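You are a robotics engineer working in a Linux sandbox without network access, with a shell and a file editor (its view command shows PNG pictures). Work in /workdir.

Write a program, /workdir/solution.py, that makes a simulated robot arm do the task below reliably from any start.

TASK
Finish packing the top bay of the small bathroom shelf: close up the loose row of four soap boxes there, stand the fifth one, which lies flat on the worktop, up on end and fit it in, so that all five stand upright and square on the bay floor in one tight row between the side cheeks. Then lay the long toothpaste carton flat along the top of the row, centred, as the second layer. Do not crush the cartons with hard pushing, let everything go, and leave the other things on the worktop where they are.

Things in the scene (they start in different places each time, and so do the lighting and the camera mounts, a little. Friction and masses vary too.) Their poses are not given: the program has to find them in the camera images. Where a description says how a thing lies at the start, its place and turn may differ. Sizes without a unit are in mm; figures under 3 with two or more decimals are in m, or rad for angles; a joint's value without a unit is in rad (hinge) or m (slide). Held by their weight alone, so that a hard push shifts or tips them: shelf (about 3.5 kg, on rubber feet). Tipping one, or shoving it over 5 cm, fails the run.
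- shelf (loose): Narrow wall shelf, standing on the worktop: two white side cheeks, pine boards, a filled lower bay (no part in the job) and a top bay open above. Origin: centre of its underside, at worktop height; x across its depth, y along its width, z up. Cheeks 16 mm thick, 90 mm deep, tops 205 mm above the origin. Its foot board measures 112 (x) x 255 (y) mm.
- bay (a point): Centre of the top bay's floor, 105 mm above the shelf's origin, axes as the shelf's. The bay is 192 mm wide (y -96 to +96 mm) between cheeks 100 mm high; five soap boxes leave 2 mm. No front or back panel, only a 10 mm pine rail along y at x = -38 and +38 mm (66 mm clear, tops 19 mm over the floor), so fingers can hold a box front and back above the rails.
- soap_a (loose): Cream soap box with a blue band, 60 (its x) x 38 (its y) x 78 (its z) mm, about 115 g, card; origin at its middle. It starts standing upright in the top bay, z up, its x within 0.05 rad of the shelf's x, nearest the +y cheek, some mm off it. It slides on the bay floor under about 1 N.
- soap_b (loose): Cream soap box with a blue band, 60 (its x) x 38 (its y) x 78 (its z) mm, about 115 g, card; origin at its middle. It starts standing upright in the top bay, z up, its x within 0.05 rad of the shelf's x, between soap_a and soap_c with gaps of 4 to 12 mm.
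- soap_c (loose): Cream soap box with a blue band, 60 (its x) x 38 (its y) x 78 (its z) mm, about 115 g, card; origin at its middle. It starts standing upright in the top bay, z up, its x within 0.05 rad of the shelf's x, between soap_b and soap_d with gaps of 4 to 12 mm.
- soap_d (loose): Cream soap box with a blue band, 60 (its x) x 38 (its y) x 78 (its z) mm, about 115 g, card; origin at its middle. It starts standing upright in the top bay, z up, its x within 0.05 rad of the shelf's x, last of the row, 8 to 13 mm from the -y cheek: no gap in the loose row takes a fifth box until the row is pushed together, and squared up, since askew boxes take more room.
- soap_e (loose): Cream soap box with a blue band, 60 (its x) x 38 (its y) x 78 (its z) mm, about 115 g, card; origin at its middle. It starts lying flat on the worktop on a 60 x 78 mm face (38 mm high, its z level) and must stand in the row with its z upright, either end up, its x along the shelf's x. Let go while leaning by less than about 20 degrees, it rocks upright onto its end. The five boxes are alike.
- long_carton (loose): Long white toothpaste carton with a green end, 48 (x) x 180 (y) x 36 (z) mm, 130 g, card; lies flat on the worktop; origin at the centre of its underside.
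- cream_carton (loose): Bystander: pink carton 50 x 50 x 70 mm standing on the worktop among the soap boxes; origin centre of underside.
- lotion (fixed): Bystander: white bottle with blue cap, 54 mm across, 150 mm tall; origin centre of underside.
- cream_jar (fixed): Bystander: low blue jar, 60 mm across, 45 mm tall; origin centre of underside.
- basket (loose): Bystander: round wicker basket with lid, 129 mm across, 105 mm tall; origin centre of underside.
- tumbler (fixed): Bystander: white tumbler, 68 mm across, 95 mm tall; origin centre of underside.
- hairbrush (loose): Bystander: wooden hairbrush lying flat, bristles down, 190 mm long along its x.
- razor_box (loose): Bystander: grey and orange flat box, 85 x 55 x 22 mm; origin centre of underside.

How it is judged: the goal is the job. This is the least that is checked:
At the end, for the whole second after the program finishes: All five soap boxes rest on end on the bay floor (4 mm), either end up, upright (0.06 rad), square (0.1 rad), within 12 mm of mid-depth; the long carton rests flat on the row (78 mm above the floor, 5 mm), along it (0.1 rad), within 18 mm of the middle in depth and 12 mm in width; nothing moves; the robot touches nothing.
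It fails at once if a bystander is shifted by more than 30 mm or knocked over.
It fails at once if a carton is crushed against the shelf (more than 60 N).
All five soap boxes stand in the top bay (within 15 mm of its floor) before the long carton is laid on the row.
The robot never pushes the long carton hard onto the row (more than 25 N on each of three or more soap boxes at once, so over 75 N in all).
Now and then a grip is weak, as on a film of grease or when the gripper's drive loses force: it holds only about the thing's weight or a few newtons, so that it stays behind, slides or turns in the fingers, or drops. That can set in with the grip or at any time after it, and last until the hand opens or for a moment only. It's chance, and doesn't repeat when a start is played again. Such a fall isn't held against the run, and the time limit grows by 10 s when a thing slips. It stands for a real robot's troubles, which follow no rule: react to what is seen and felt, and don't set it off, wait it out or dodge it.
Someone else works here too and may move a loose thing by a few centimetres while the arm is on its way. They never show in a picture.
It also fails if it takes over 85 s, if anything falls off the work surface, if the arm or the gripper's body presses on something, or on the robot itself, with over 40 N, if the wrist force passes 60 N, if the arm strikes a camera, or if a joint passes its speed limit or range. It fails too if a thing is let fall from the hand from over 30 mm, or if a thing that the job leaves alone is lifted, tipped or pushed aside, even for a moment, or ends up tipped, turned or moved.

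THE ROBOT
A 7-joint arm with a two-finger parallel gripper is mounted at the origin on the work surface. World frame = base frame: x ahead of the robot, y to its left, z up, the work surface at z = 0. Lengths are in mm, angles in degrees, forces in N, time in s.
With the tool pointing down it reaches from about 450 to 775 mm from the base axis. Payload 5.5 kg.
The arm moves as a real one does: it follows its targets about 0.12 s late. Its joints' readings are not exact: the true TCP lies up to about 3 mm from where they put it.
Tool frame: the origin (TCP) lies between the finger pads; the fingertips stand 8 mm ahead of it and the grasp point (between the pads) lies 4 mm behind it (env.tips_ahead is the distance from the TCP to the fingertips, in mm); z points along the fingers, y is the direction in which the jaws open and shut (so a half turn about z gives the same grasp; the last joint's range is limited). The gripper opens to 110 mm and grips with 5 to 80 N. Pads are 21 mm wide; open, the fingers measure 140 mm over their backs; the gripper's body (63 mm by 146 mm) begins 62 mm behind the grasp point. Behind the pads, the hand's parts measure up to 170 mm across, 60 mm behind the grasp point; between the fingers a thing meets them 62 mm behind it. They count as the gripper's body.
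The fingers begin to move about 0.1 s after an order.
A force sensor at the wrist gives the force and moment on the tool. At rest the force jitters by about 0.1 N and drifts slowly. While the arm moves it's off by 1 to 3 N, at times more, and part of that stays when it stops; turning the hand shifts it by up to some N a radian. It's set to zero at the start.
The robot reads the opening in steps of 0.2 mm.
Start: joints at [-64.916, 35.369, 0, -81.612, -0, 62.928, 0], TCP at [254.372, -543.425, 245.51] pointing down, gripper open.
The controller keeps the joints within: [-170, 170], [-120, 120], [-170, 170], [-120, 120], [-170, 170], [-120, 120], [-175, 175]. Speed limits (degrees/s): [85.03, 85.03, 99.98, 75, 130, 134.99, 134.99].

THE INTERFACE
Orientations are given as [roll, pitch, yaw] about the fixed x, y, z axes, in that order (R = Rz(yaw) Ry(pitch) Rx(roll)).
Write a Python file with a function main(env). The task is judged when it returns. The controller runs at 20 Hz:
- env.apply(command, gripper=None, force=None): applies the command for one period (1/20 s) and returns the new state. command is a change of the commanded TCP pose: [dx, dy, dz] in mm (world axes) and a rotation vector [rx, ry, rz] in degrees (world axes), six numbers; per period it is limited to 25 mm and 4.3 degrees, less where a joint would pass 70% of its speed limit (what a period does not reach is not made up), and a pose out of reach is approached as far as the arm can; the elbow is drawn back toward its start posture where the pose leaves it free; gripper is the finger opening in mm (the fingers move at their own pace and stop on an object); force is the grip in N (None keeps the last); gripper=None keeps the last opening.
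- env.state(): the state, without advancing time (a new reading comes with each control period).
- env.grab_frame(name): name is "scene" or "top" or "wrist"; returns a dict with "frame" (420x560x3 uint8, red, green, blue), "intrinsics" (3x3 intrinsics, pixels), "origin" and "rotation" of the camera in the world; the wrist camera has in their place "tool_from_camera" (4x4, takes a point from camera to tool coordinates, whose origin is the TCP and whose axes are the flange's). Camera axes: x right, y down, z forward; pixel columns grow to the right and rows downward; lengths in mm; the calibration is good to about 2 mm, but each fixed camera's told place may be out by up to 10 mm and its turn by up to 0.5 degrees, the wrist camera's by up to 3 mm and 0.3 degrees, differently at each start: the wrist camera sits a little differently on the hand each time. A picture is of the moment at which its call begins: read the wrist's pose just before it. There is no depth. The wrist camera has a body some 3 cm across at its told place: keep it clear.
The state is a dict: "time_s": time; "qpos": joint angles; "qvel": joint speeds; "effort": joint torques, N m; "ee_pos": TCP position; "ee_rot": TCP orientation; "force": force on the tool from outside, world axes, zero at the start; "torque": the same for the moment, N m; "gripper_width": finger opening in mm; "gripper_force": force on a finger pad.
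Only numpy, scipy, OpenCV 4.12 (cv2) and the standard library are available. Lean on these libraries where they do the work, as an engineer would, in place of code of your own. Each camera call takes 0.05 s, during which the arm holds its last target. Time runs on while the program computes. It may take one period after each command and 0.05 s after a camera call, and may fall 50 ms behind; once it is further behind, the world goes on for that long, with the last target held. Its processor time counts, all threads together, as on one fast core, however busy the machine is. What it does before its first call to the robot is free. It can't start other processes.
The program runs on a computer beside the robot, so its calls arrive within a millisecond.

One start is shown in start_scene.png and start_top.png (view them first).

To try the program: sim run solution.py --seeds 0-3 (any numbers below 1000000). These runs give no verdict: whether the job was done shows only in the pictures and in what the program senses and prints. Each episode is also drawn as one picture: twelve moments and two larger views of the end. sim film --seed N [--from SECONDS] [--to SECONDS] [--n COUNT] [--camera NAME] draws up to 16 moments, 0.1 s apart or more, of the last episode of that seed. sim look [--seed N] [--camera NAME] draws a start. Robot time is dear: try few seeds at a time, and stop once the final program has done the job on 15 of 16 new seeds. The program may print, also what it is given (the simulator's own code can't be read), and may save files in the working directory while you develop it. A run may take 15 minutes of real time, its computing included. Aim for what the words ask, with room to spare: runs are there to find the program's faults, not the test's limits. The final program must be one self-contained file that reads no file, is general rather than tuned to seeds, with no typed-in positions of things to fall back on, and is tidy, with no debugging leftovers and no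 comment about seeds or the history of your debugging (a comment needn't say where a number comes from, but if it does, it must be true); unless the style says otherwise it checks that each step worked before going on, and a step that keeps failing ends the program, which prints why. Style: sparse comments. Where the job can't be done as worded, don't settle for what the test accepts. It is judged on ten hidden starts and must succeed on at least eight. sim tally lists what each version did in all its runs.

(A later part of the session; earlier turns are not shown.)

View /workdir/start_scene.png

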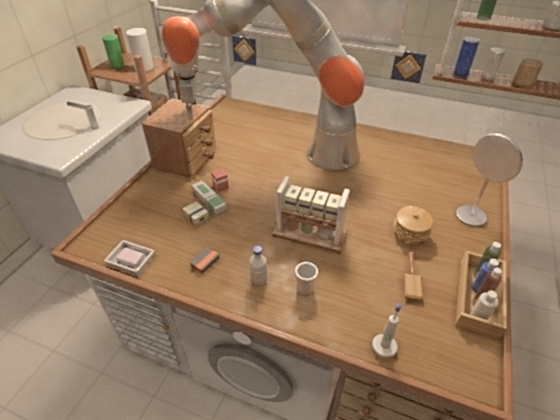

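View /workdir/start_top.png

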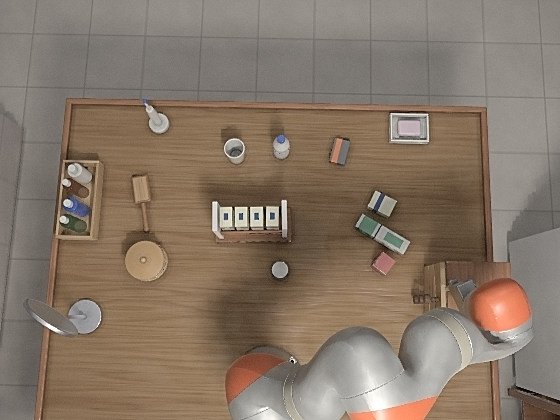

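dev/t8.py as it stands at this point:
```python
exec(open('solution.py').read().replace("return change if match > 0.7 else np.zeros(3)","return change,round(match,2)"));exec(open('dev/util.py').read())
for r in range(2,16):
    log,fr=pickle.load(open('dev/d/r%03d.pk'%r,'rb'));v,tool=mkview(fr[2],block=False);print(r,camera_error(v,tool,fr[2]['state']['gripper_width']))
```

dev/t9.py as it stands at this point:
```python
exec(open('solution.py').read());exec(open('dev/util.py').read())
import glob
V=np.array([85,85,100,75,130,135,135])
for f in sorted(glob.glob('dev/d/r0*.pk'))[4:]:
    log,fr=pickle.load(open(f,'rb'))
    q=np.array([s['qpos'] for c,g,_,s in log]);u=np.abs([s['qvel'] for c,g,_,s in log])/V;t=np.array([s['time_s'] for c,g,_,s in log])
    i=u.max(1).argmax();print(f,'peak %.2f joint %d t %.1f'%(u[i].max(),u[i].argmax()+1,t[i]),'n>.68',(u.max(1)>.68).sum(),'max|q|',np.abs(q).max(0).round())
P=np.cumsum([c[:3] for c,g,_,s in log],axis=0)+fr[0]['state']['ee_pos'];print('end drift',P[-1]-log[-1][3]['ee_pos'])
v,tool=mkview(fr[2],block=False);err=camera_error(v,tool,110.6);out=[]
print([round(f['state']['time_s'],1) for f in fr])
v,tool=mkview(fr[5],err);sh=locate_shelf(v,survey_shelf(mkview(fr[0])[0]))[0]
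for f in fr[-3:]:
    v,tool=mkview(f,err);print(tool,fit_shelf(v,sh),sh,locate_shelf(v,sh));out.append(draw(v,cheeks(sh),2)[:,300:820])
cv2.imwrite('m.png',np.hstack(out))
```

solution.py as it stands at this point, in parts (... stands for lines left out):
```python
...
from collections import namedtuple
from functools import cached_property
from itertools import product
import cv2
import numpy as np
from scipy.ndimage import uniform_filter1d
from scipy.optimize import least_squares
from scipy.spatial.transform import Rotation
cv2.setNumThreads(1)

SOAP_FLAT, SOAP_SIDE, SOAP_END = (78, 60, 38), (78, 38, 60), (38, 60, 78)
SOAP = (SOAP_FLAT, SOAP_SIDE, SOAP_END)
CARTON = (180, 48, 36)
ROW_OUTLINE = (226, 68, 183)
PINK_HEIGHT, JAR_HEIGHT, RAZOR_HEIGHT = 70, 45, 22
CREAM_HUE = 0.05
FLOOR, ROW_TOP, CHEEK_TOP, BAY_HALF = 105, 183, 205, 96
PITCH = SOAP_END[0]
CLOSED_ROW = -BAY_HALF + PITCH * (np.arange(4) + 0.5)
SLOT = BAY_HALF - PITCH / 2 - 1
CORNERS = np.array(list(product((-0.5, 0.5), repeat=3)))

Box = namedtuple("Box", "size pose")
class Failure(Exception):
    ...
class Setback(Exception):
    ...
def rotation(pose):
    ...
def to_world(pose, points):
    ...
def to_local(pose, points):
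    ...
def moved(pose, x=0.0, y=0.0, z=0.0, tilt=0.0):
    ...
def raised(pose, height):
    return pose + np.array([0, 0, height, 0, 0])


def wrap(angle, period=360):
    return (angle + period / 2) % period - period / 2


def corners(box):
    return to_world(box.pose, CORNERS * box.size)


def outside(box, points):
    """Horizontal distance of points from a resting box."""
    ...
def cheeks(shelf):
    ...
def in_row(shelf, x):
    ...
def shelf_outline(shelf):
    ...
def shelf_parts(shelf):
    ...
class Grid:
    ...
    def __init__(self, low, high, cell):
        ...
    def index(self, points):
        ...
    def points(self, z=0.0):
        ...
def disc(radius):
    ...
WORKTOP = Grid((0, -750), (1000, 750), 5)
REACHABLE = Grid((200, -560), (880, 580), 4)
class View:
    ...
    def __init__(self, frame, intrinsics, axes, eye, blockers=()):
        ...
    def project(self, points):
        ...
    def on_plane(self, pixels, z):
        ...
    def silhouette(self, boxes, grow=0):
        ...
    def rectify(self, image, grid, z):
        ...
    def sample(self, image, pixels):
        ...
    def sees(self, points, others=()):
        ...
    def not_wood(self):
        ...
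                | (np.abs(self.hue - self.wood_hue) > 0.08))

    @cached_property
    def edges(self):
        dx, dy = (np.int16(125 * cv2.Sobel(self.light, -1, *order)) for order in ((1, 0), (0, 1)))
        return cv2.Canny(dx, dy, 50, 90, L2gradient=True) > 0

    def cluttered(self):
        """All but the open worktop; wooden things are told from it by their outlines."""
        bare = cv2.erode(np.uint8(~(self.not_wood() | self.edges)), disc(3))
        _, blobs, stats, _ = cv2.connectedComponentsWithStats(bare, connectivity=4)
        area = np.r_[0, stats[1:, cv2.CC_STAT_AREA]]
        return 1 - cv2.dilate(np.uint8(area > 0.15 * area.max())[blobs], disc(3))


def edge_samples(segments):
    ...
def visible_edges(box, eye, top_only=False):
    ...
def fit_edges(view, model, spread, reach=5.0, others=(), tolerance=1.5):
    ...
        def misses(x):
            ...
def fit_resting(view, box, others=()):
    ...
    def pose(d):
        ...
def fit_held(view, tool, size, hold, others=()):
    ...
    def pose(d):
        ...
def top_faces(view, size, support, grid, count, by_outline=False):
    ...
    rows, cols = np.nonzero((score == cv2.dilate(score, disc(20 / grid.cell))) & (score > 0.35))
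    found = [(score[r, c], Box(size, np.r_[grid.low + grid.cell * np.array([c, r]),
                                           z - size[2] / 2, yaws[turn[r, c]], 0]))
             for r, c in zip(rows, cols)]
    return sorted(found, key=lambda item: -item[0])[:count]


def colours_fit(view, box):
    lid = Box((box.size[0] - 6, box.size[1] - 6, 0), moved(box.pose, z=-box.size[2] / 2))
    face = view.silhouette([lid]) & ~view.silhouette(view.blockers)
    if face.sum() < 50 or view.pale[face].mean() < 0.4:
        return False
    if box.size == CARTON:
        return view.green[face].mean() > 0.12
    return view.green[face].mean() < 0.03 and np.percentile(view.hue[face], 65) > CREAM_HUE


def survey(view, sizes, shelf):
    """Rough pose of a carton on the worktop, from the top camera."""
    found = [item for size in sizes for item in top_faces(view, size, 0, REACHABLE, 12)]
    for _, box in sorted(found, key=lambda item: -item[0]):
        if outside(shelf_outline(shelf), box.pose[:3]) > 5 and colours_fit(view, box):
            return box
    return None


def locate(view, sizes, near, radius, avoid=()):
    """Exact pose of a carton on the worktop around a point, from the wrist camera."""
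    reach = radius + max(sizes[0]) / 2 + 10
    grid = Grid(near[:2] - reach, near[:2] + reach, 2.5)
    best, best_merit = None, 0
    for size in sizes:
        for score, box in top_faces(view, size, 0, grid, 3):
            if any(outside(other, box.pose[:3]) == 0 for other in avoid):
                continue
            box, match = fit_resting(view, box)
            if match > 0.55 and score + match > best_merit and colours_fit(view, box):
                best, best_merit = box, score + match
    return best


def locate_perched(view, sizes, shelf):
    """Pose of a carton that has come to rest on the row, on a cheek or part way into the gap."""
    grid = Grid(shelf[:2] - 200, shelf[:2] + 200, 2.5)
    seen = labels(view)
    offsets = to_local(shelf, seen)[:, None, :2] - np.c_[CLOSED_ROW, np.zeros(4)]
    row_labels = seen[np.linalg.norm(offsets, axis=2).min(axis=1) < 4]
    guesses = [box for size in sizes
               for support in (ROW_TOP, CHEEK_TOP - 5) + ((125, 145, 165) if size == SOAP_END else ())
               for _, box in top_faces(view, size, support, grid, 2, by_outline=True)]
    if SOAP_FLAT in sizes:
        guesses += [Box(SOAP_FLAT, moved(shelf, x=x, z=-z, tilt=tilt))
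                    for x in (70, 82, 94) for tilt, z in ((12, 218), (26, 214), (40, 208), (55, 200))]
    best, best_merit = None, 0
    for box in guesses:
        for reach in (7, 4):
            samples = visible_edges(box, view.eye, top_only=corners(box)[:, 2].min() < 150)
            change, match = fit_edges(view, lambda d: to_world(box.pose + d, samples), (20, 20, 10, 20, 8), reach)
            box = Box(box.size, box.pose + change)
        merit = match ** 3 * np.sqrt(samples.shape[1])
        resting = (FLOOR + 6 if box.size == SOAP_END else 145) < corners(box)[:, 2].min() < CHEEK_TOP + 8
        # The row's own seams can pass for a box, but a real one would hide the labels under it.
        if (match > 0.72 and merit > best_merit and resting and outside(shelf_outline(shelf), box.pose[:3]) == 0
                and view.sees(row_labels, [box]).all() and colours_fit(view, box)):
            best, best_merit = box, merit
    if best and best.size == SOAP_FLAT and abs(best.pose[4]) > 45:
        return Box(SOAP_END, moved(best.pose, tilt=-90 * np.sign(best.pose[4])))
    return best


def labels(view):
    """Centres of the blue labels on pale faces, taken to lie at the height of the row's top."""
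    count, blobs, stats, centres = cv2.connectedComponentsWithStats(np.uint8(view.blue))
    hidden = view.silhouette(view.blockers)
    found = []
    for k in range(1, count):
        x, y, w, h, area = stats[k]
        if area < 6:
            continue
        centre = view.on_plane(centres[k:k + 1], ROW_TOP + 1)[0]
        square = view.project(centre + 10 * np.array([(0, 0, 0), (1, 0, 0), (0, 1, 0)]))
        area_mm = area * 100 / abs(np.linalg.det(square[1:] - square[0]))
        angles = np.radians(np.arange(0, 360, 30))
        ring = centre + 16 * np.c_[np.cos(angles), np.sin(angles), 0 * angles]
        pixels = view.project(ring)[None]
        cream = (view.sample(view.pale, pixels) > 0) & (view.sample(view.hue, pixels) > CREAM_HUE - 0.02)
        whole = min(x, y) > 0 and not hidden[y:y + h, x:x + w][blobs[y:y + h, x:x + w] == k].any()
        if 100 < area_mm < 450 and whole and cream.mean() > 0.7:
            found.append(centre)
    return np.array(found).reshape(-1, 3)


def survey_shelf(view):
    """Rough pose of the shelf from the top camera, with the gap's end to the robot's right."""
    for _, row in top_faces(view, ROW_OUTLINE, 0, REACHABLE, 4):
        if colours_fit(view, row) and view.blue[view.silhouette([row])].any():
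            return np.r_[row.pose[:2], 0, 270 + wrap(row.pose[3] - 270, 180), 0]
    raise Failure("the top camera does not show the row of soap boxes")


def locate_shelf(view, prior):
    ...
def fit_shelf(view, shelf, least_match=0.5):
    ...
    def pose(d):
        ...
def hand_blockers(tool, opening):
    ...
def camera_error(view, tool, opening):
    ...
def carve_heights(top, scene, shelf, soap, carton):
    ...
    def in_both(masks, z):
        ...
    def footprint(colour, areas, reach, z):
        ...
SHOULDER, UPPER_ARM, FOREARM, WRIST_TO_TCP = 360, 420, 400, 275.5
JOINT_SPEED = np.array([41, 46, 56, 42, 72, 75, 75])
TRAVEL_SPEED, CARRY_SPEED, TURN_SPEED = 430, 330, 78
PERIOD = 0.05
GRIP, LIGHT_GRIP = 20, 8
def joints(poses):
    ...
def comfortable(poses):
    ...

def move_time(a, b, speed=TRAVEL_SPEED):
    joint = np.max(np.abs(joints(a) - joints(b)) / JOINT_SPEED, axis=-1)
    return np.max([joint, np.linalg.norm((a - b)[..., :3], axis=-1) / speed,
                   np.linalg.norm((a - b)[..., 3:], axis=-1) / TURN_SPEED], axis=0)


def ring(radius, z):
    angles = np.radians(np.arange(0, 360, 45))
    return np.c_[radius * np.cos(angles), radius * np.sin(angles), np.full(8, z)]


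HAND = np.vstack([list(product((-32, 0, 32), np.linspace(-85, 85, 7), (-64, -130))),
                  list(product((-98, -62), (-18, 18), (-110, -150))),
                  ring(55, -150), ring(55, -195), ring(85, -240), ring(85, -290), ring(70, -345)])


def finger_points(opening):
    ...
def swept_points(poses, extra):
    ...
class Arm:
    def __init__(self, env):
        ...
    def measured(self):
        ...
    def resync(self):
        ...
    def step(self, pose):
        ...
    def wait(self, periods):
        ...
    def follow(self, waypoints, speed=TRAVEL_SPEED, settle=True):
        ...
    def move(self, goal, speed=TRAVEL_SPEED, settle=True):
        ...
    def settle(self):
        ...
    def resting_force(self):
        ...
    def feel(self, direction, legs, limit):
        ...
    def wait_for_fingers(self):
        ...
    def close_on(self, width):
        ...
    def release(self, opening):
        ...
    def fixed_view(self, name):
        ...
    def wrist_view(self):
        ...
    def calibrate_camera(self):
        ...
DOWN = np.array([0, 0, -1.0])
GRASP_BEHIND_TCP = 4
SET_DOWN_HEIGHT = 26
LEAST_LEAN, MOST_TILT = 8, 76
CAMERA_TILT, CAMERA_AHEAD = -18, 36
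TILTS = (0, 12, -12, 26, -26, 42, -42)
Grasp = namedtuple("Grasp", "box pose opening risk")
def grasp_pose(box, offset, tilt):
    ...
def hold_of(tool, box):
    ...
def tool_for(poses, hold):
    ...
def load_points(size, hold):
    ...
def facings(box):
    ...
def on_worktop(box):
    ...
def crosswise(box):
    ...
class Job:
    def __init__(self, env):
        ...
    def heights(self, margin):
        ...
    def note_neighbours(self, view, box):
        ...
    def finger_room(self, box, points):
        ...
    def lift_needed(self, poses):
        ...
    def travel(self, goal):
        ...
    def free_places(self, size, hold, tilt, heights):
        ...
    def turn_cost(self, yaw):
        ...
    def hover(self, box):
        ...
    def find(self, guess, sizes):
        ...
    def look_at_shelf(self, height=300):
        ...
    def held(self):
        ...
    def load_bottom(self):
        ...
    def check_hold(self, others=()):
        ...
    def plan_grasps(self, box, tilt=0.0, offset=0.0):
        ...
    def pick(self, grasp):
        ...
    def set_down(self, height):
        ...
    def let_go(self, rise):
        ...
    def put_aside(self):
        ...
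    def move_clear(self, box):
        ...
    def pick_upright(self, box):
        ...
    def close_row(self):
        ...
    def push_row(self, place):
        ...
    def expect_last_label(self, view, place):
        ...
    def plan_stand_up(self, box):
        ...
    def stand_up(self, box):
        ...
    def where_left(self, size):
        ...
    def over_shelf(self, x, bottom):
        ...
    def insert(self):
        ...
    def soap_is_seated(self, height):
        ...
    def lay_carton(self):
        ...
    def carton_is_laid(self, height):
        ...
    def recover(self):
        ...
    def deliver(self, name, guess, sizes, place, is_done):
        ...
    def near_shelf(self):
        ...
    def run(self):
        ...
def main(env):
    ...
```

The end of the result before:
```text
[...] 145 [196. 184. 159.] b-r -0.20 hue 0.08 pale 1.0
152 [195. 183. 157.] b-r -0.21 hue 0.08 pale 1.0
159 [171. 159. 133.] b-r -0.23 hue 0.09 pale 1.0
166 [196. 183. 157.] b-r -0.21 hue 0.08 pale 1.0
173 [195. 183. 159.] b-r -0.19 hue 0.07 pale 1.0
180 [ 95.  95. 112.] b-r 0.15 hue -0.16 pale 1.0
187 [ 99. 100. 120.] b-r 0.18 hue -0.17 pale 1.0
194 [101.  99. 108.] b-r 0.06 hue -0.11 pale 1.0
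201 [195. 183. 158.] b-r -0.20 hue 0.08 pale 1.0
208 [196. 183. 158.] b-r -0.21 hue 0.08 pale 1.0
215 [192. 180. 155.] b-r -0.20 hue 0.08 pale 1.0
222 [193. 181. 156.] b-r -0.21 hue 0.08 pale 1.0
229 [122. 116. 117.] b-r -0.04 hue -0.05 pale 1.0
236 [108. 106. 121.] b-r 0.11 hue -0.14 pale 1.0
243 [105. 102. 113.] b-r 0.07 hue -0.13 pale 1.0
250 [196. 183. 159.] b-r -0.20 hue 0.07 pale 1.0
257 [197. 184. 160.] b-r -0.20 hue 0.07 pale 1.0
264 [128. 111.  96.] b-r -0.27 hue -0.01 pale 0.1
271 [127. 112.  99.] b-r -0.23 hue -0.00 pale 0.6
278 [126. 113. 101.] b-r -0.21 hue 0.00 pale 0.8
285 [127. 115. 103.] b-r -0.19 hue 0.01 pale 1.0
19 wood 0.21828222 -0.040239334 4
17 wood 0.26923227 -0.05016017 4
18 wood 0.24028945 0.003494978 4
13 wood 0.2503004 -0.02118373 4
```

```bash
cd /workdir && ls dev dev/d pics | head -150; cat > dev/t16.py <<'E'
exec(open('solution.py').read());exec(open('dev/util.py').read())
def hue65(view,box):
    lid = Box((box.size[0] - 6, box.size[1] - 6, 0), moved(box.pose, z=-box.size[2] / 2))
    face = view.silhouette([lid]) & ~view.silhouette(view.blockers)
    return np.percentile(view.hue[face],65) if face.sum()>20 else np.nan, view.pale[face].mean()
for r in (2,5,6,7,8,9,11,13,15,17,18,19,20):
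    log,fr=pickle.load(open('dev/d/r%03d.pk'%r,'rb'))
    v,tool=mkview(fr[2],block=False);err=camera_error(v,tool,fr[2]['state']['gripper_width'])
    top=mkview(fr[0])[0];s0=survey_shelf(top)
    sh,pl=locate_shelf(mkview(fr[3],err)[0],s0);out=[]
    for f in fr[4:]:
        if f['name']!='wrist':continue
        v,tool=mkview(f,err);loc=to_local(sh,tool[:3]);w=f['state']['gripper_width']
        if np.abs(loc[:2]).max()>45 or abs(tool[4])>5 or not(w>100 and tool[2]>290):continue
        s,pl=locate_shelf(v,sh)
        if s is None or v.green.mean()>.02: continue
        slot = in_row(s, SLOT + 0.5);samples = visible_edges(slot, v.eye, top_only=True)
        change, match = fit_edges(v, lambda d: to_world(slot.pose, samples + d), (0.3, 5, 10))
        out.append('n%d m%.2f z%.0f h%.3f p%.1f'%(len(pl),match,change[2],*hue65(v,slot)))
    print(r,'top soap %.3f %.1f row %.3f %.1f'%(*hue65(top,survey(top,[SOAP_FLAT],s0)),*hue65(top,Box(ROW_OUTLINE,raised(s0,91)))),out)
E
python3 dev/t16.py
```

```text
dev:
d
dev.py
devi.py
ends.py
go.sh
goi.sh
inj.py
kin.py
p1.py
probe.py
seg.py
seg2.py
show.py
t1.py
t10.py
t11.py
t12.py
t13.py
t14.py
t15.py
t2.py
t3.py
t4.py
t5.py
t6.py
t7.py
t8.py
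t9.py
util.py
verbose.py
wrap.py

dev/d:
probe.pk
r001.pk
r002.pk
r003.pk
r004.pk
r005.pk
r006.pk
r007.pk
r008.pk
r009.pk
r010.pk
r011.pk
r012.pk
r013.pk
r014.pk
r015.pk
r016.pk
r017.pk
r018.pk
r019.pk
r020.pk
r021.pk

pics:
film_10_1.png
film_10_3.png
film_10_4.png
film_10_5.png
film_11_6.png
film_12_7.png
film_13_6.png
film_14_8.png
film_15_2.png
film_16_3.png
film_17_2.png
film_1_2.png
film_21_100.png
film_21_101.png
film_21_102.png
film_21_103.png
film_22_102.png
film_26_200.png
film_26_201.png
film_26_202.png
film_26_203.png
film_2_2.png
film_30_204.png
film_30_205.png
film_30_206.png
film_30_207.png
film_31_205.png
film_32_206.png
film_36_300.png
film_36_301.png
film_36_302.png
film_36_303.png
film_37_300.png
film_38_301.png
film_3_2.png
film_6_0.png
film_6_1.png
film_6_3.png
look_1.png
look_10.png
look_11.png
look_12.png
look_13.png
look_2.png
look_3.png
look_4.png
look_5.png
look_6.png
look_7.png
look_8.png
look_9.png
part_0_102.png
part_1_202.png
2 top soap 0.081 1.0 row 0.079 0.9 ['n4 m0.41 z1 h-0.004 p0.8', 'n5 m0.97 z7 h0.073 p1.0']
5 top soap 0.076 1.0 row 0.080 0.9 ['n4 m0.34 z2 h0.008 p1.0', 'n5 m1.00 z-0 h0.076 p1.0']
6 top soap 0.078 1.0 row 0.080 0.9 ['n4 m0.41 z2 h0.005 p1.0', 'n5 m0.98 z0 h0.075 p1.0']
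7 top soap 0.067 1.0 row 0.067 0.9 ['n4 m0.36 z2 h0.025 p-0.0', 'n5 m0.98 z1 h0.070 p1.0']
8 top soap 0.083 1.0 row 0.089 1.0 ['n4 m0.38 z-1 h0.014 p0.9', 'n5 m0.97 z-2 h0.082 p1.0']
9 top soap 0.076 1.0 row 0.081 0.9 ['n4 m0.41 z1 h0.000 p0.9', 'n5 m1.00 z-1 h0.081 p1.0']
11 top soap 0.079 1.0 row 0.084 0.9 ['n4 m0.38 z-1 h0.027 p0.9', 'n5 m1.00 z-4 h0.072 p1.0']
13 top soap 0.091 1.0 row 0.091 1.0 ['n4 m0.34 z-3 h0.052 p0.7', 'n4 m0.36 z2 h0.049 p0.7', 'n5 m0.94 z0 h0.067 p1.0']
15 top soap 0.078 1.0 row 0.080 0.9 ['n4 m0.41 z2 h0.005 p1.0', 'n0 m0.33 z1 h0.072 p1.0', 'n5 m0.97 z1 h0.074 p1.0']
17 top soap 0.065 1.0 row 0.074 0.9 ['n4 m0.38 z2 h-0.018 p-0.1', 'n5 m1.00 z2 h0.080 p1.0']
18 top soap 0.084 1.0 row 0.084 0.8 ['n4 m0.39 z0 h0.047 p0.4', 'n4 m0.41 z1 h0.043 p0.3', 'n5 m1.00 z-4 h0.085 p1.0', 'n5 m1.00 z-4 h0.084 p1.0']
19 top soap 0.075 1.0 row 0.069 0.9 ['n4 m0.41 z1 h-0.003 p-0.1', 'n5 m0.94 z-1 h0.065 p1.0']
20 top soap 0.073 1.0 row 0.078 0.9 ['n3 m0.36 z2 h0.002 p0.8', 'n3 m0.36 z2 h0.003 p0.8', 'n3 m0.36 z2 h0.002 p0.8', 'n3 m0.34 z2 h0.002 p0.8']
```

```bash
cd /workdir && cp solution.py dev/before_glare.py && python3 - <<'E'
s=open('solution.py').read()
def rep(a,b):
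    global s
    assert s.count(a)==1,a
    s=s.replace(a,b)
rep("CREAM_HUE = 0.05\n","CREAM_HUE, GLARING_CREAM_HUE = 0.05, 0.025\n")
rep('''    def cluttered(self):''','''    def marks(self):
        """Small patches darker and bluer than their surroundings; glare can turn a blue label grey."""
        darker, bluer = (cv2.morphologyEx(image, cv2.MORPH_BLACKHAT, np.ones((41, 41), np.uint8))
                         for image in (self.light, np.minimum(self.hue, CREAM_HUE)))
        return cv2.morphologyEx(np.uint8((darker > 0.12) & (bluer > 0.045) & (self.pale > 0.5)),
                                cv2.MORPH_OPEN, np.ones((3, 3), np.uint8))

    def cluttered(self):''')
rep('''def colours_fit(view, box):
''','''def colours_fit(view, box, least_hue=GLARING_CREAM_HUE):
''')
rep("np.percentile(view.hue[face], 65) > CREAM_HUE","np.percentile(view.hue[face], 65) > least_hue")
rep('''    for _, box in sorted(found, key=lambda item: -item[0]):
        if outside(shelf_outline(shelf), box.pose[:3]) > 5 and colours_fit(view, box):
''','''    for hue, (_, box) in product((CREAM_HUE, GLARING_CREAM_HUE), sorted(found, key=lambda item: -item[0])):
        if outside(shelf_outline(shelf), box.pose[:3]) > 5 and colours_fit(view, box, hue):
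''')
rep('''            if match > 0.55 and score + match > best_merit and colours_fit(view, box):
''','''            hue = GLARING_CREAM_HUE if match > 0.8 else CREAM_HUE
            if match > 0.55 and score + match > best_merit and colours_fit(view, box, hue):
''')
rep("view.sees(row_labels, [box]).all() and colours_fit(view, box)):","view.sees(row_labels, [box]).all() and colours_fit(view, box, CREAM_HUE)):")
rep("cv2.connectedComponentsWithStats(np.uint8(view.blue))\n    hidden","cv2.connectedComponentsWithStats(view.marks())\n    hidden")
rep("(view.sample(view.hue, pixels) > CREAM_HUE - 0.02)","(view.sample(view.hue, pixels) > GLARING_CREAM_HUE)")
rep('''    for _, row in top_faces(view, ROW_OUTLINE, 0, REACHABLE, 4):
        if colours_fit(view, row) and view.blue[view.silhouette([row])].any():
''','''    for hue, (_, row) in product((CREAM_HUE, GLARING_CREAM_HUE), top_faces(view, ROW_OUTLINE, 0, REACHABLE, 4)):
        if colours_fit(view, row, hue):
''')
open('solution.py','w').write(s)
E
cat > dev/t17.py <<'E'
old={};exec(open('dev/before_glare.py').read(),old);exec(open('dev/util.py').read(),old)
exec(open('solution.py').read());exec(open('dev/util.py').read())
import glob
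I=[];T=[]
for p in sorted(glob.glob('dev/d/r0*.pk')):
    log,fr=pickle.load(open(p,'rb'))
    if len(fr)<4 or 'origin' not in fr[0] or 'origin' in fr[2]: continue
    v,tool=mkview(fr[2],block=False);err=camera_error(v,tool,fr[2]['state']['gripper_width'])
    s0=survey_shelf(mkview(fr[0])[0]);ot=old['mkview'](fr[0])[0]
    same=np.allclose(s0,old['survey_shelf'](ot)) and np.allclose(survey(mkview(fr[0])[0],[SOAP_FLAT],s0).pose,old['survey'](ot,[SOAP_FLAT],s0).pose)
    sh,pl=locate_shelf(mkview(fr[3],err)[0],s0);out=[]
    if sh is None: print(p,'NO SHELF');continue
    for f in fr[3:]:
        if f['name']!='wrist':continue
        v,tool=mkview(f,err)
        if outside(shelf_outline(sh),tool[:3])>40: continue
        t=time.process_time();a=to_local(sh,labels(v))[:,:2];T.append(time.process_time()-t);b=to_local(sh,old['labels'](old['mkview'](f,err)[0]))[:,:2]
        d=max([np.linalg.norm(a-x,axis=1).min() if len(a) else 99 for x in b],default=0)
        new=[x.round() for x in a if not len(b) or np.linalg.norm(b-x,axis=1).min()>2]
        out.append('%d/%d d%.1f %s'%(len(a),len(b),d,new if new else ''))
        if p[-5:-3] in('20','21','13') and len(I)<12: im=f['frame'][...,::-1].copy();im[v.marks()>0]=(0,0,255);I.append(im)
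    print(p[-7:-3],same,pl,'|'.join(out))
print(np.mean(T),np.max(T))
while len(I)%3:I.append(I[0]*0)
cv2.imwrite('m.png',np.vstack([np.hstack(I[i:i+3]) for i in range(0,len(I),3)]))
E
python3 dev/t17.py
```

View /workdir/m.png

```text
r001 True [-72.24 -25.68  20.48  66.51] 4/4 d0.2 |3/3 d0.1 |4/4 d0.3 |3/3 d0.1 |4/4 d0.2 |3/3 d0.2 |4/4 d0.1 |3/3 d0.1 
r002 True [-72.21 -25.64  20.49  66.51] 4/4 d0.2 |3/3 d0.1 |4/4 d0.3 |1/1 d0.0 |5/5 d0.3 |3/4 d38.3 |0/0 d0.0 
r003 True [-71.21 -23.38  19.8   67.36] 4/4 d0.2 |3/3 d0.3 |4/4 d0.4 
r004 True [-70.89 -23.35  20.81  66.75] 4/4 d0.2 |3/3 d0.2 |4/4 d0.3 |3/3 d0.2 |5/5 d0.2 
r005 True [-72.63 -26.51  23.11  67.24] 4/5 d92.5 |3/3 d0.1 |4/4 d0.2 |3/3 d0.3 |5/5 d0.1 |0/0 d0.0 |0/0 d0.0 
r006 True [-70.89 -23.38  20.81  66.75] 4/4 d0.2 |3/3 d0.2 |4/4 d0.3 |3/3 d0.2 |5/5 d0.2 |0/0 d0.0 |0/0 d0.0 
r007 True [-71.07 -25.59  19.73  65.34] 4/4 d0.3 |3/3 d0.3 |4/4 d0.3 |3/3 d0.3 |5/5 d0.4 |0/0 d0.0 |0/0 d0.0 
r008 True [-70.36 -26.61  19.8   67.68] 4/4 d0.1 |3/3 d0.2 |4/4 d0.2 |3/3 d0.3 |2/2 d0.1 |3/3 d0.2 |5/5 d0.3 |0/0 d0.0 |0/0 d0.0 
r009 True [-71.21 -23.38  19.77  67.46] 4/4 d0.3 |3/3 d0.3 |4/4 d0.3 |3/3 d0.4 |5/5 d0.4 |0/0 d0.0 |0/0 d0.0 
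r010 True [-72.11 -23.75  19.03  68.43] 4/4 d0.3 |4/3 d0.4 [array([42.,  0.])]|4/4 d0.3 |5/4 d0.3 [array([ 75., -82.])]|4/4 d0.2 |3/3 d0.5 |4/4 d0.4 |4/4 d0.3 |3/3 d0.2 |4/4 d0.3 |4/4 d0.3 |3/3 d0.3 |4/4 d0.4 |4/4 d0.3 |3/3 d0.3 |4/4 d0.3 |4/4 d0.3 |3/3 d0.4 |4/4 d0.3 |4/4 d0.3 |3/3 d0.5 |4/4 d0.3 |4/4 d0.2 
r011 True [-72.83 -24.88  -3.99  21.3   66.2 ] 5/4 d0.1 [array([-4.,  1.])]|3/3 d0.3 |4/4 d0.2 |3/3 d0.2 |5/5 d0.3 |0/0 d0.0 |0/0 d0.0 
r012 True [-72.12 -23.78  18.99  68.43] 4/4 d0.2 |4/3 d0.4 [array([41.,  1.])]|4/4 d0.4 |4/4 d0.3 |4/4 d0.2 |2/2 d0.3 |0/0 d0.0 
r013 True [-71.31 -25.42  21.92  66.64] 4/4 d0.1 |3/3 d0.2 |4/4 d0.4 |3/3 d0.3 |4/4 d0.3 |3/3 d0.2 |5/5 d0.3 |0/0 d0.0 |0/0 d0.0 
r014 True [-72.21 -25.64  20.49  66.52] 4/4 d0.2 |3/3 d0.1 |4/4 d0.3 |3/3 d0.2 |4/4 d0.2 |4/4 d0.2 |5/5 d0.4 |2/2 d0.3 |3/2 d0.2 [array([60.,  1.])]|4/4 d0.2 |5/5 d0.5 |2/2 d0.1 |3/2 d0.3 [array([60., 14.])]|4/4 d0.2 |5/5 d0.4 |2/2 d0.2 |2/2 d0.2 |4/4 d0.1 |5/5 d0.5 |2/2 d0.1 |2/2 d0.3 |4/4 d0.3 |4/4 d0.4 |5/5 d0.6 |2/2 d0.2 |1/1 d0.1 |1/1 d0.1 
r015 True [-70.87 -23.34  20.82  66.74] 4/4 d0.3 |3/3 d0.2 |4/4 d0.3 |2/2 d0.1 |3/2 d0.1 [array([-3., -0.])]|2/2 d0.3 |2/2 d0.3 |2/2 d0.3 |3/3 d0.1 |5/5 d0.4 |0/0 d0.0 |0/0 d0.0 
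r016 True [-72.2  -25.67  20.46  66.49] 4/4 d0.1 |3/3 d0.1 |4/4 d0.3 |3/3 d0.2 |4/4 d0.4 |4/3 d0.5 [array([35., -1.])]|2/2 d0.3 |2/2 d0.2 |3/3 d0.2 |5/5 d0.4 |0/0 d0.0 |0/0 d0.0 
r017 True [-73.02 -25.91  19.01  66.3 ] 4/4 d0.4 |3/3 d0.3 |4/4 d0.2 |3/3 d0.2 |5/5 d0.4 |0/0 d0.0 |0/0 d0.0 |0/0 d0.0 |0/0 d0.0 
r018 True [-69.9  -27.1   19.48  68.03] 4/4 d0.1 |3/3 d0.2 |5/5 d0.6 |3/3 d0.1 |3/3 d0.1 |4/4 d0.1 |3/3 d0.3 |5/5 d0.2 |0/0 d0.0 |5/5 d0.3 |0/0 d0.0 |0/0 d0.0 
r019 True [-69.85 -26.74  22.51  66.6 ] 4/4 d0.3 |3/3 d0.2 |4/4 d0.5 |3/3 d0.3 |5/5 d0.4 |0/0 d0.0 |1/0 d0.0 [array([-11.,  -0.])]
r020 True [-72.89 -25.38  19.34  68.79] 4/4 d1.8 |4/3 d0.8 [array([42., -3.])]|4/3 d0.5 [array([38., -0.])]|4/3 d0.6 [array([38., -0.])]|4/3 d0.6 [array([38., -0.])]|4/3 d0.6 [array([38., -0.])]
r021 True [-74.73 -27.93  18.16  65.36] 4/2 d0.7 [array([18., -1.]), array([65., -0.])]|4/2 d0.7 [array([18., -1.]), array([65., -0.])]|4/2 d0.5 [array([18., -1.]), array([65., -0.])]
0.005721436051546509 0.007207694000000098
```

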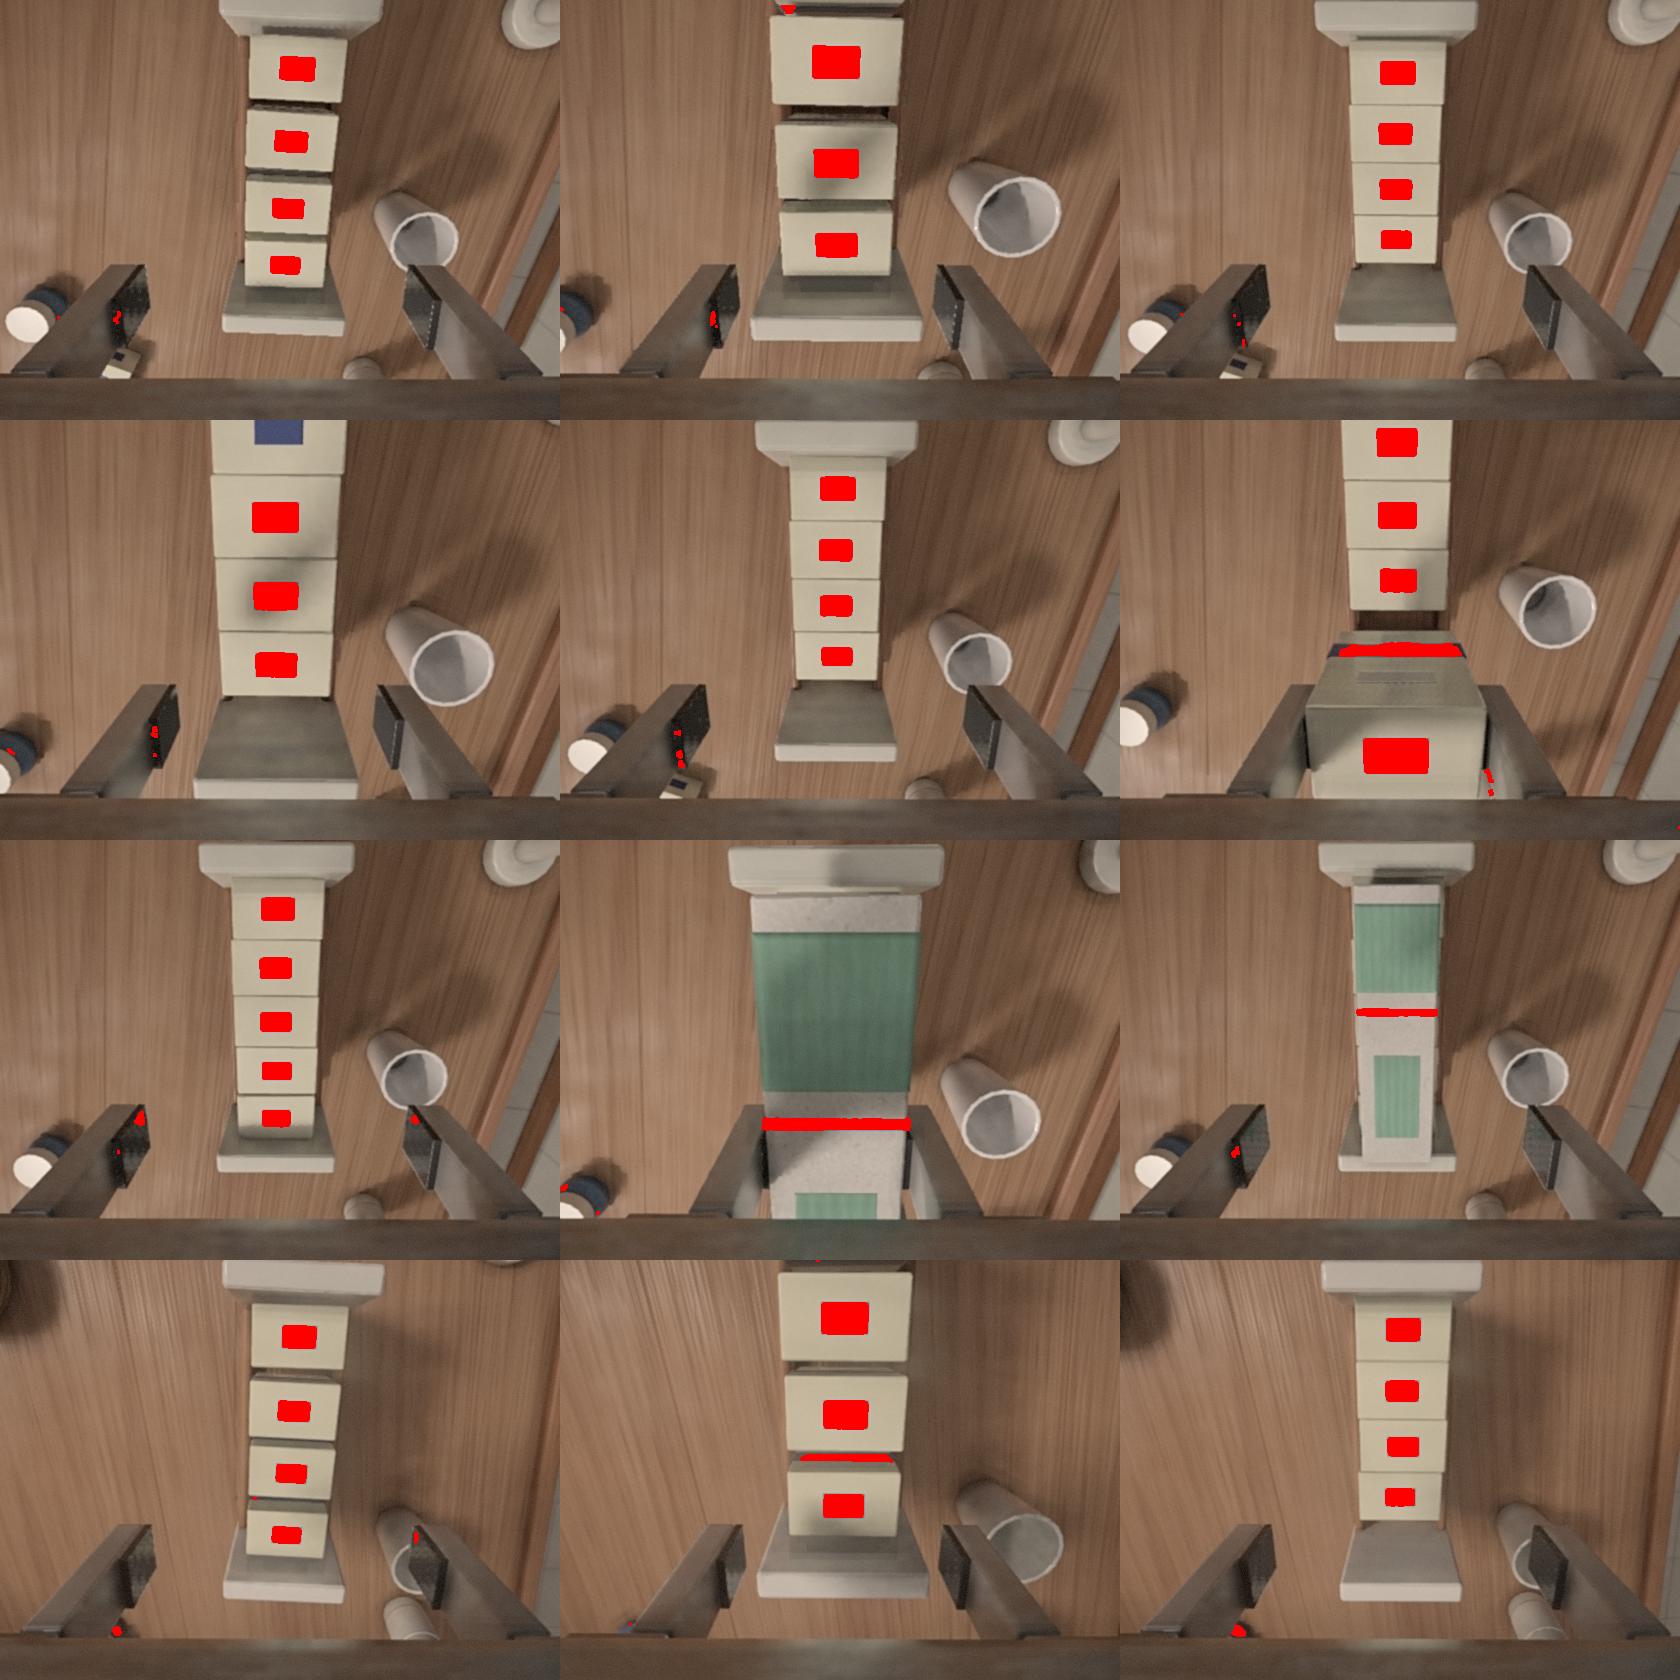

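```bash
cd /workdir && python3 - <<'E'
s=open('solution.py').read()
a=s.index('def labels(view):');b=s.index('def survey_shelf')
s=s[:a]+'''def labels(view):
    """Centres of the labels on cream faces, taken to lie at the height of the row's top."""
    hidden = view.silhouette(view.blockers)
    found = []
    for outline in cv2.findContours(view.marks(), cv2.RETR_LIST, cv2.CHAIN_APPROX_NONE)[0]:
        pixels = outline[:, 0]
        middle, sides, _ = cv2.minAreaRect(np.float32(view.on_plane(pixels, ROW_TOP + 1)[:, :2]))
        whole = pixels.min() > 0 and not hidden[pixels[:, 1], pixels[:, 0]].any()
        if whole and 9 < min(sides) < 20 and 15 < max(sides) < 28:
            centre = np.r_[middle, ROW_TOP + 1]
            around = view.project(centre + ring(16, 0))[None]
            cream = (view.sample(view.pale, around) > 0) & (view.sample(view.hue, around) > GLARING_CREAM_HUE)
            if cream.mean() > 0.6:
                found.append(centre)
    return np.array(found).reshape(-1, 3)


'''+s[b:]
r='''def ring(radius, z):
    angles = np.radians(np.arange(0, 360, 45))
    return np.c_[radius * np.cos(angles), radius * np.sin(angles), np.full(8, z)]


'''
s=s.replace(r,'').replace('def corners(box):',r+'def corners(box):')
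s=s.replace("np.ones((41, 41), np.uint8)","np.ones((51, 51), np.uint8)")
open('solution.py','w').write(s)
E
python3 dev/t17.py
cat > dev/t18.py <<'E'
exec(open('solution.py').read());exec(open('dev/util.py').read())
# synthetic glare: pull every pixel of the row towards a warm white
for r in (5,7,8,11,13,17,18,19,20,21):
    log,fr=pickle.load(open('dev/d/r%03d.pk'%r,'rb'))
    v,tool=mkview(fr[2],block=False);err=camera_error(v,tool,fr[2]['state']['gripper_width'])
    s0=survey_shelf(mkview(fr[0])[0]);sh,pl=locate_shelf(mkview(fr[3],err)[0],s0);out=[]
    for g in (.15,.3,.45,.6):
        f=dict(fr[3]);lin=(f['frame']/255.)**2.2
        m=cv2.GaussianBlur(np.float32(mkview(f,err)[0].silhouette([Box((200,70,2),raised(sh,183))])),(0,0),10)[...,None]
        f['frame']=np.uint8(255*(lin*(1-g*m)+g*m*np.array([.68,.60,.56]))**(1/2.2))
        s,p=locate_shelf(mkview(f,err)[0],s0)
        out.append(None if s is None else (len(p),round(float(np.abs(s-sh).max()),1),round(float(np.abs(p-pl).max()),1) if len(p)==4 else -1))
    print(r,out)
E
python3 dev/t18.py
```

```text
r001 True [-72.21 -25.52  20.4   66.66] 4/4 d0.2 |3/3 d0.2 |4/4 d0.3 |3/3 d0.2 |4/4 d0.3 |3/3 d0.1 |4/4 d0.3 |3/3 d0.1 
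r002 True [-72.22 -25.5   20.42  66.65] 4/4 d0.2 |3/3 d0.1 |4/4 d0.3 |1/1 d0.1 |5/5 d0.5 |3/4 d38.2 |0/0 d0.0 
r003 True [-71.07 -23.28  20.04  67.38] 4/4 d0.3 |3/3 d0.3 |4/4 d0.5 
r004 True [-70.8  -23.25  20.88  66.91] 4/4 d0.3 |3/3 d0.4 |4/4 d0.5 |3/3 d0.1 |5/5 d0.2 
r005 True [-72.49 -26.36  23.17  67.34] 4/5 d92.4 |3/3 d0.2 |4/4 d0.7 |3/3 d0.3 |5/5 d0.3 |0/0 d0.0 |0/0 d0.0 
r006 True [-70.8  -23.24  20.88  66.92] 4/4 d0.3 |3/3 d0.4 |4/4 d0.5 |3/3 d0.4 |5/5 d0.2 |0/0 d0.0 |0/0 d0.0 
r007 True [-71.06 -25.65  19.76  65.55] 4/4 d0.3 |3/3 d0.4 |4/4 d0.3 |3/3 d0.4 |5/5 d0.5 |0/0 d0.0 |0/0 d0.0 
r008 True [-70.25 -26.47  20.02  67.83] 4/4 d0.2 |3/3 d0.3 |4/4 d0.3 |3/3 d0.2 |2/2 d0.1 |3/3 d0.1 |5/5 d0.2 |0/0 d0.0 |0/0 d0.0 
r009 True [-71.06 -23.28  20.03  67.82] 4/4 d0.4 |3/3 d0.3 |4/4 d0.6 |3/3 d0.4 |5/5 d0.4 |0/0 d0.0 |0/0 d0.0 
r010 True [-71.88 -23.89  18.98  68.53] 4/4 d0.3 |3/3 d0.5 |4/4 d0.6 |4/4 d0.5 |4/4 d0.5 |4/3 d0.4 [array([-75.,  -2.])]|4/4 d0.4 |4/4 d0.4 |4/3 d0.7 [array([-75.,  -2.])]|4/4 d0.4 |4/4 d0.4 |4/3 d0.3 [array([-75.,  -2.])]|4/4 d0.6 |4/4 d0.4 |3/3 d0.3 |4/4 d0.4 |4/4 d0.4 |4/3 d0.7 [array([-75.,  -2.])]|4/4 d0.5 |4/4 d0.4 |4/3 d0.7 [array([-75.,  -2.])]|4/4 d0.5 |4/4 d0.3 
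r011 True [-72.56 -24.77  21.46  66.39] 4/4 d0.2 |3/3 d0.3 |4/4 d0.3 |3/3 d0.2 |5/5 d0.4 |0/0 d0.0 |0/0 d0.0 
r012 True [-71.89 -23.78  18.97  68.52] 4/4 d0.2 |3/3 d0.4 |4/4 d0.6 |4/4 d0.4 |4/4 d0.4 |2/2 d0.2 |1/0 d0.0 [array([ 141., -114.])]
r013 True [-71.24 -25.3   21.86  66.89] 4/4 d0.3 |3/3 d0.4 |4/4 d0.4 |3/3 d0.2 |4/4 d0.2 |3/3 d0.2 |5/5 d0.6 |0/0 d0.0 |0/0 d0.0 
r014 True [-72.23 -25.5   20.42  66.65] 4/4 d0.2 |3/3 d0.1 |4/4 d0.3 |3/3 d0.2 |4/4 d0.3 |4/4 d0.3 |5/5 d0.7 |2/2 d0.2 |2/2 d0.2 |4/4 d0.4 |5/5 d0.5 |2/2 d0.4 |2/2 d0.1 |4/4 d0.3 |5/5 d0.5 |2/2 d0.2 |2/2 d0.1 |4/4 d0.2 |5/5 d0.6 |2/2 d0.1 |2/2 d0.2 |4/4 d0.3 |4/4 d0.5 |5/5 d0.5 |2/2 d0.2 |1/1 d0.1 |1/1 d0.0 
r015 True [-70.8  -23.23  20.88  66.92] 4/4 d0.4 |3/3 d0.4 |4/4 d0.3 |2/2 d0.2 |2/2 d0.1 |2/2 d0.4 |2/2 d0.4 |2/2 d0.8 |3/3 d0.2 |5/5 d0.6 |0/0 d0.0 |0/0 d0.0 
r016 True [-72.22 -25.5   20.4   66.65] 4/4 d0.2 |3/3 d0.1 |4/4 d0.3 |3/3 d0.2 |4/4 d0.4 |4/3 d0.6 [array([123.,   1.])]|2/2 d0.3 |2/2 d0.1 |3/3 d0.2 |5/5 d0.6 |0/0 d0.0 |0/0 d0.0 
r017 True [-72.93 -25.78  18.96  66.29] 4/4 d0.4 |3/3 d0.4 |4/4 d0.5 |3/3 d0.2 |5/5 d0.4 |0/0 d0.0 |0/0 d0.0 |0/0 d0.0 |0/0 d0.0 
r018 True [-69.77 -26.99  19.48  68.35] 4/4 d0.3 |3/3 d0.2 |4/5 d102.4 |3/3 d0.3 |3/3 d0.1 |4/4 d0.3 |3/3 d0.3 |5/5 d0.3 |0/0 d0.0 |5/5 d0.4 |0/0 d0.0 |0/0 d0.0 
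r019 True [-69.73 -26.67  22.4   66.78] 4/4 d0.3 |3/3 d0.2 |4/4 d0.4 |3/3 d0.4 |5/5 d0.5 |0/0 d0.0 |0/0 d0.0 
r020 True [-72.83 -25.25  19.66  68.69] 4/4 d2.1 [array([20., -2.])]|3/3 d0.7 |4/3 d0.6 [array([38., -0.])]|4/3 d0.6 [array([38., -0.])]|4/3 d0.5 [array([38.,  0.])]|4/3 d0.5 [array([38.,  0.])]
r021 True [-74.67 -27.88  18.24  65.54] 4/2 d0.7 [array([66., -0.]), array([18., -1.])]|4/2 d0.8 [array([65., -0.]), array([18., -1.])]|4/2 d0.5 [array([65., -0.]), array([18., -1.])]
0.005854102144329852 0.007218753999999272
5 [(4, 0.0, 0.1), (4, 0.0, 0.4), (0, 0.4, -1), (0, 0.4, -1)]
7 [(4, 0.0, 0.4), (0, 18.8, -1), (0, 18.8, -1), (0, 18.8, -1)]
8 [(4, 0.0, 0.0), (4, 0.1, 0.3), (4, 0.1, 0.3), (0, 0.1, -1)]
11 [(4, 0.0, 0.3), (4, 0.0, 0.4), (0, 0.4, -1), (0, 0.4, -1)]
13 [(4, 0.0, 0.4), (4, 0.0, 0.4), (0, 0.0, -1), (0, 0.1, -1)]
17 [(4, 0.0, 0.3), (4, 1.4, 1.5), (0, 15.8, -1), (0, 15.8, -1)]
18 [(4, 0.0, 0.4), (4, 0.0, 0.4), (4, 0.1, 0.4), (0, 0.1, -1)]
19 [(4, 0.0, 0.4), (3, 0.1, -1), (0, 11.1, -1), (0, 11.1, -1)]
20 [(4, 0.0, 0.3), (4, 0.0, 0.1), (0, 0.0, -1), (0, 0.0, -1)]
21 [(4, 0.1, 0.4), (4, 2.2, 2.2), None, None]
```

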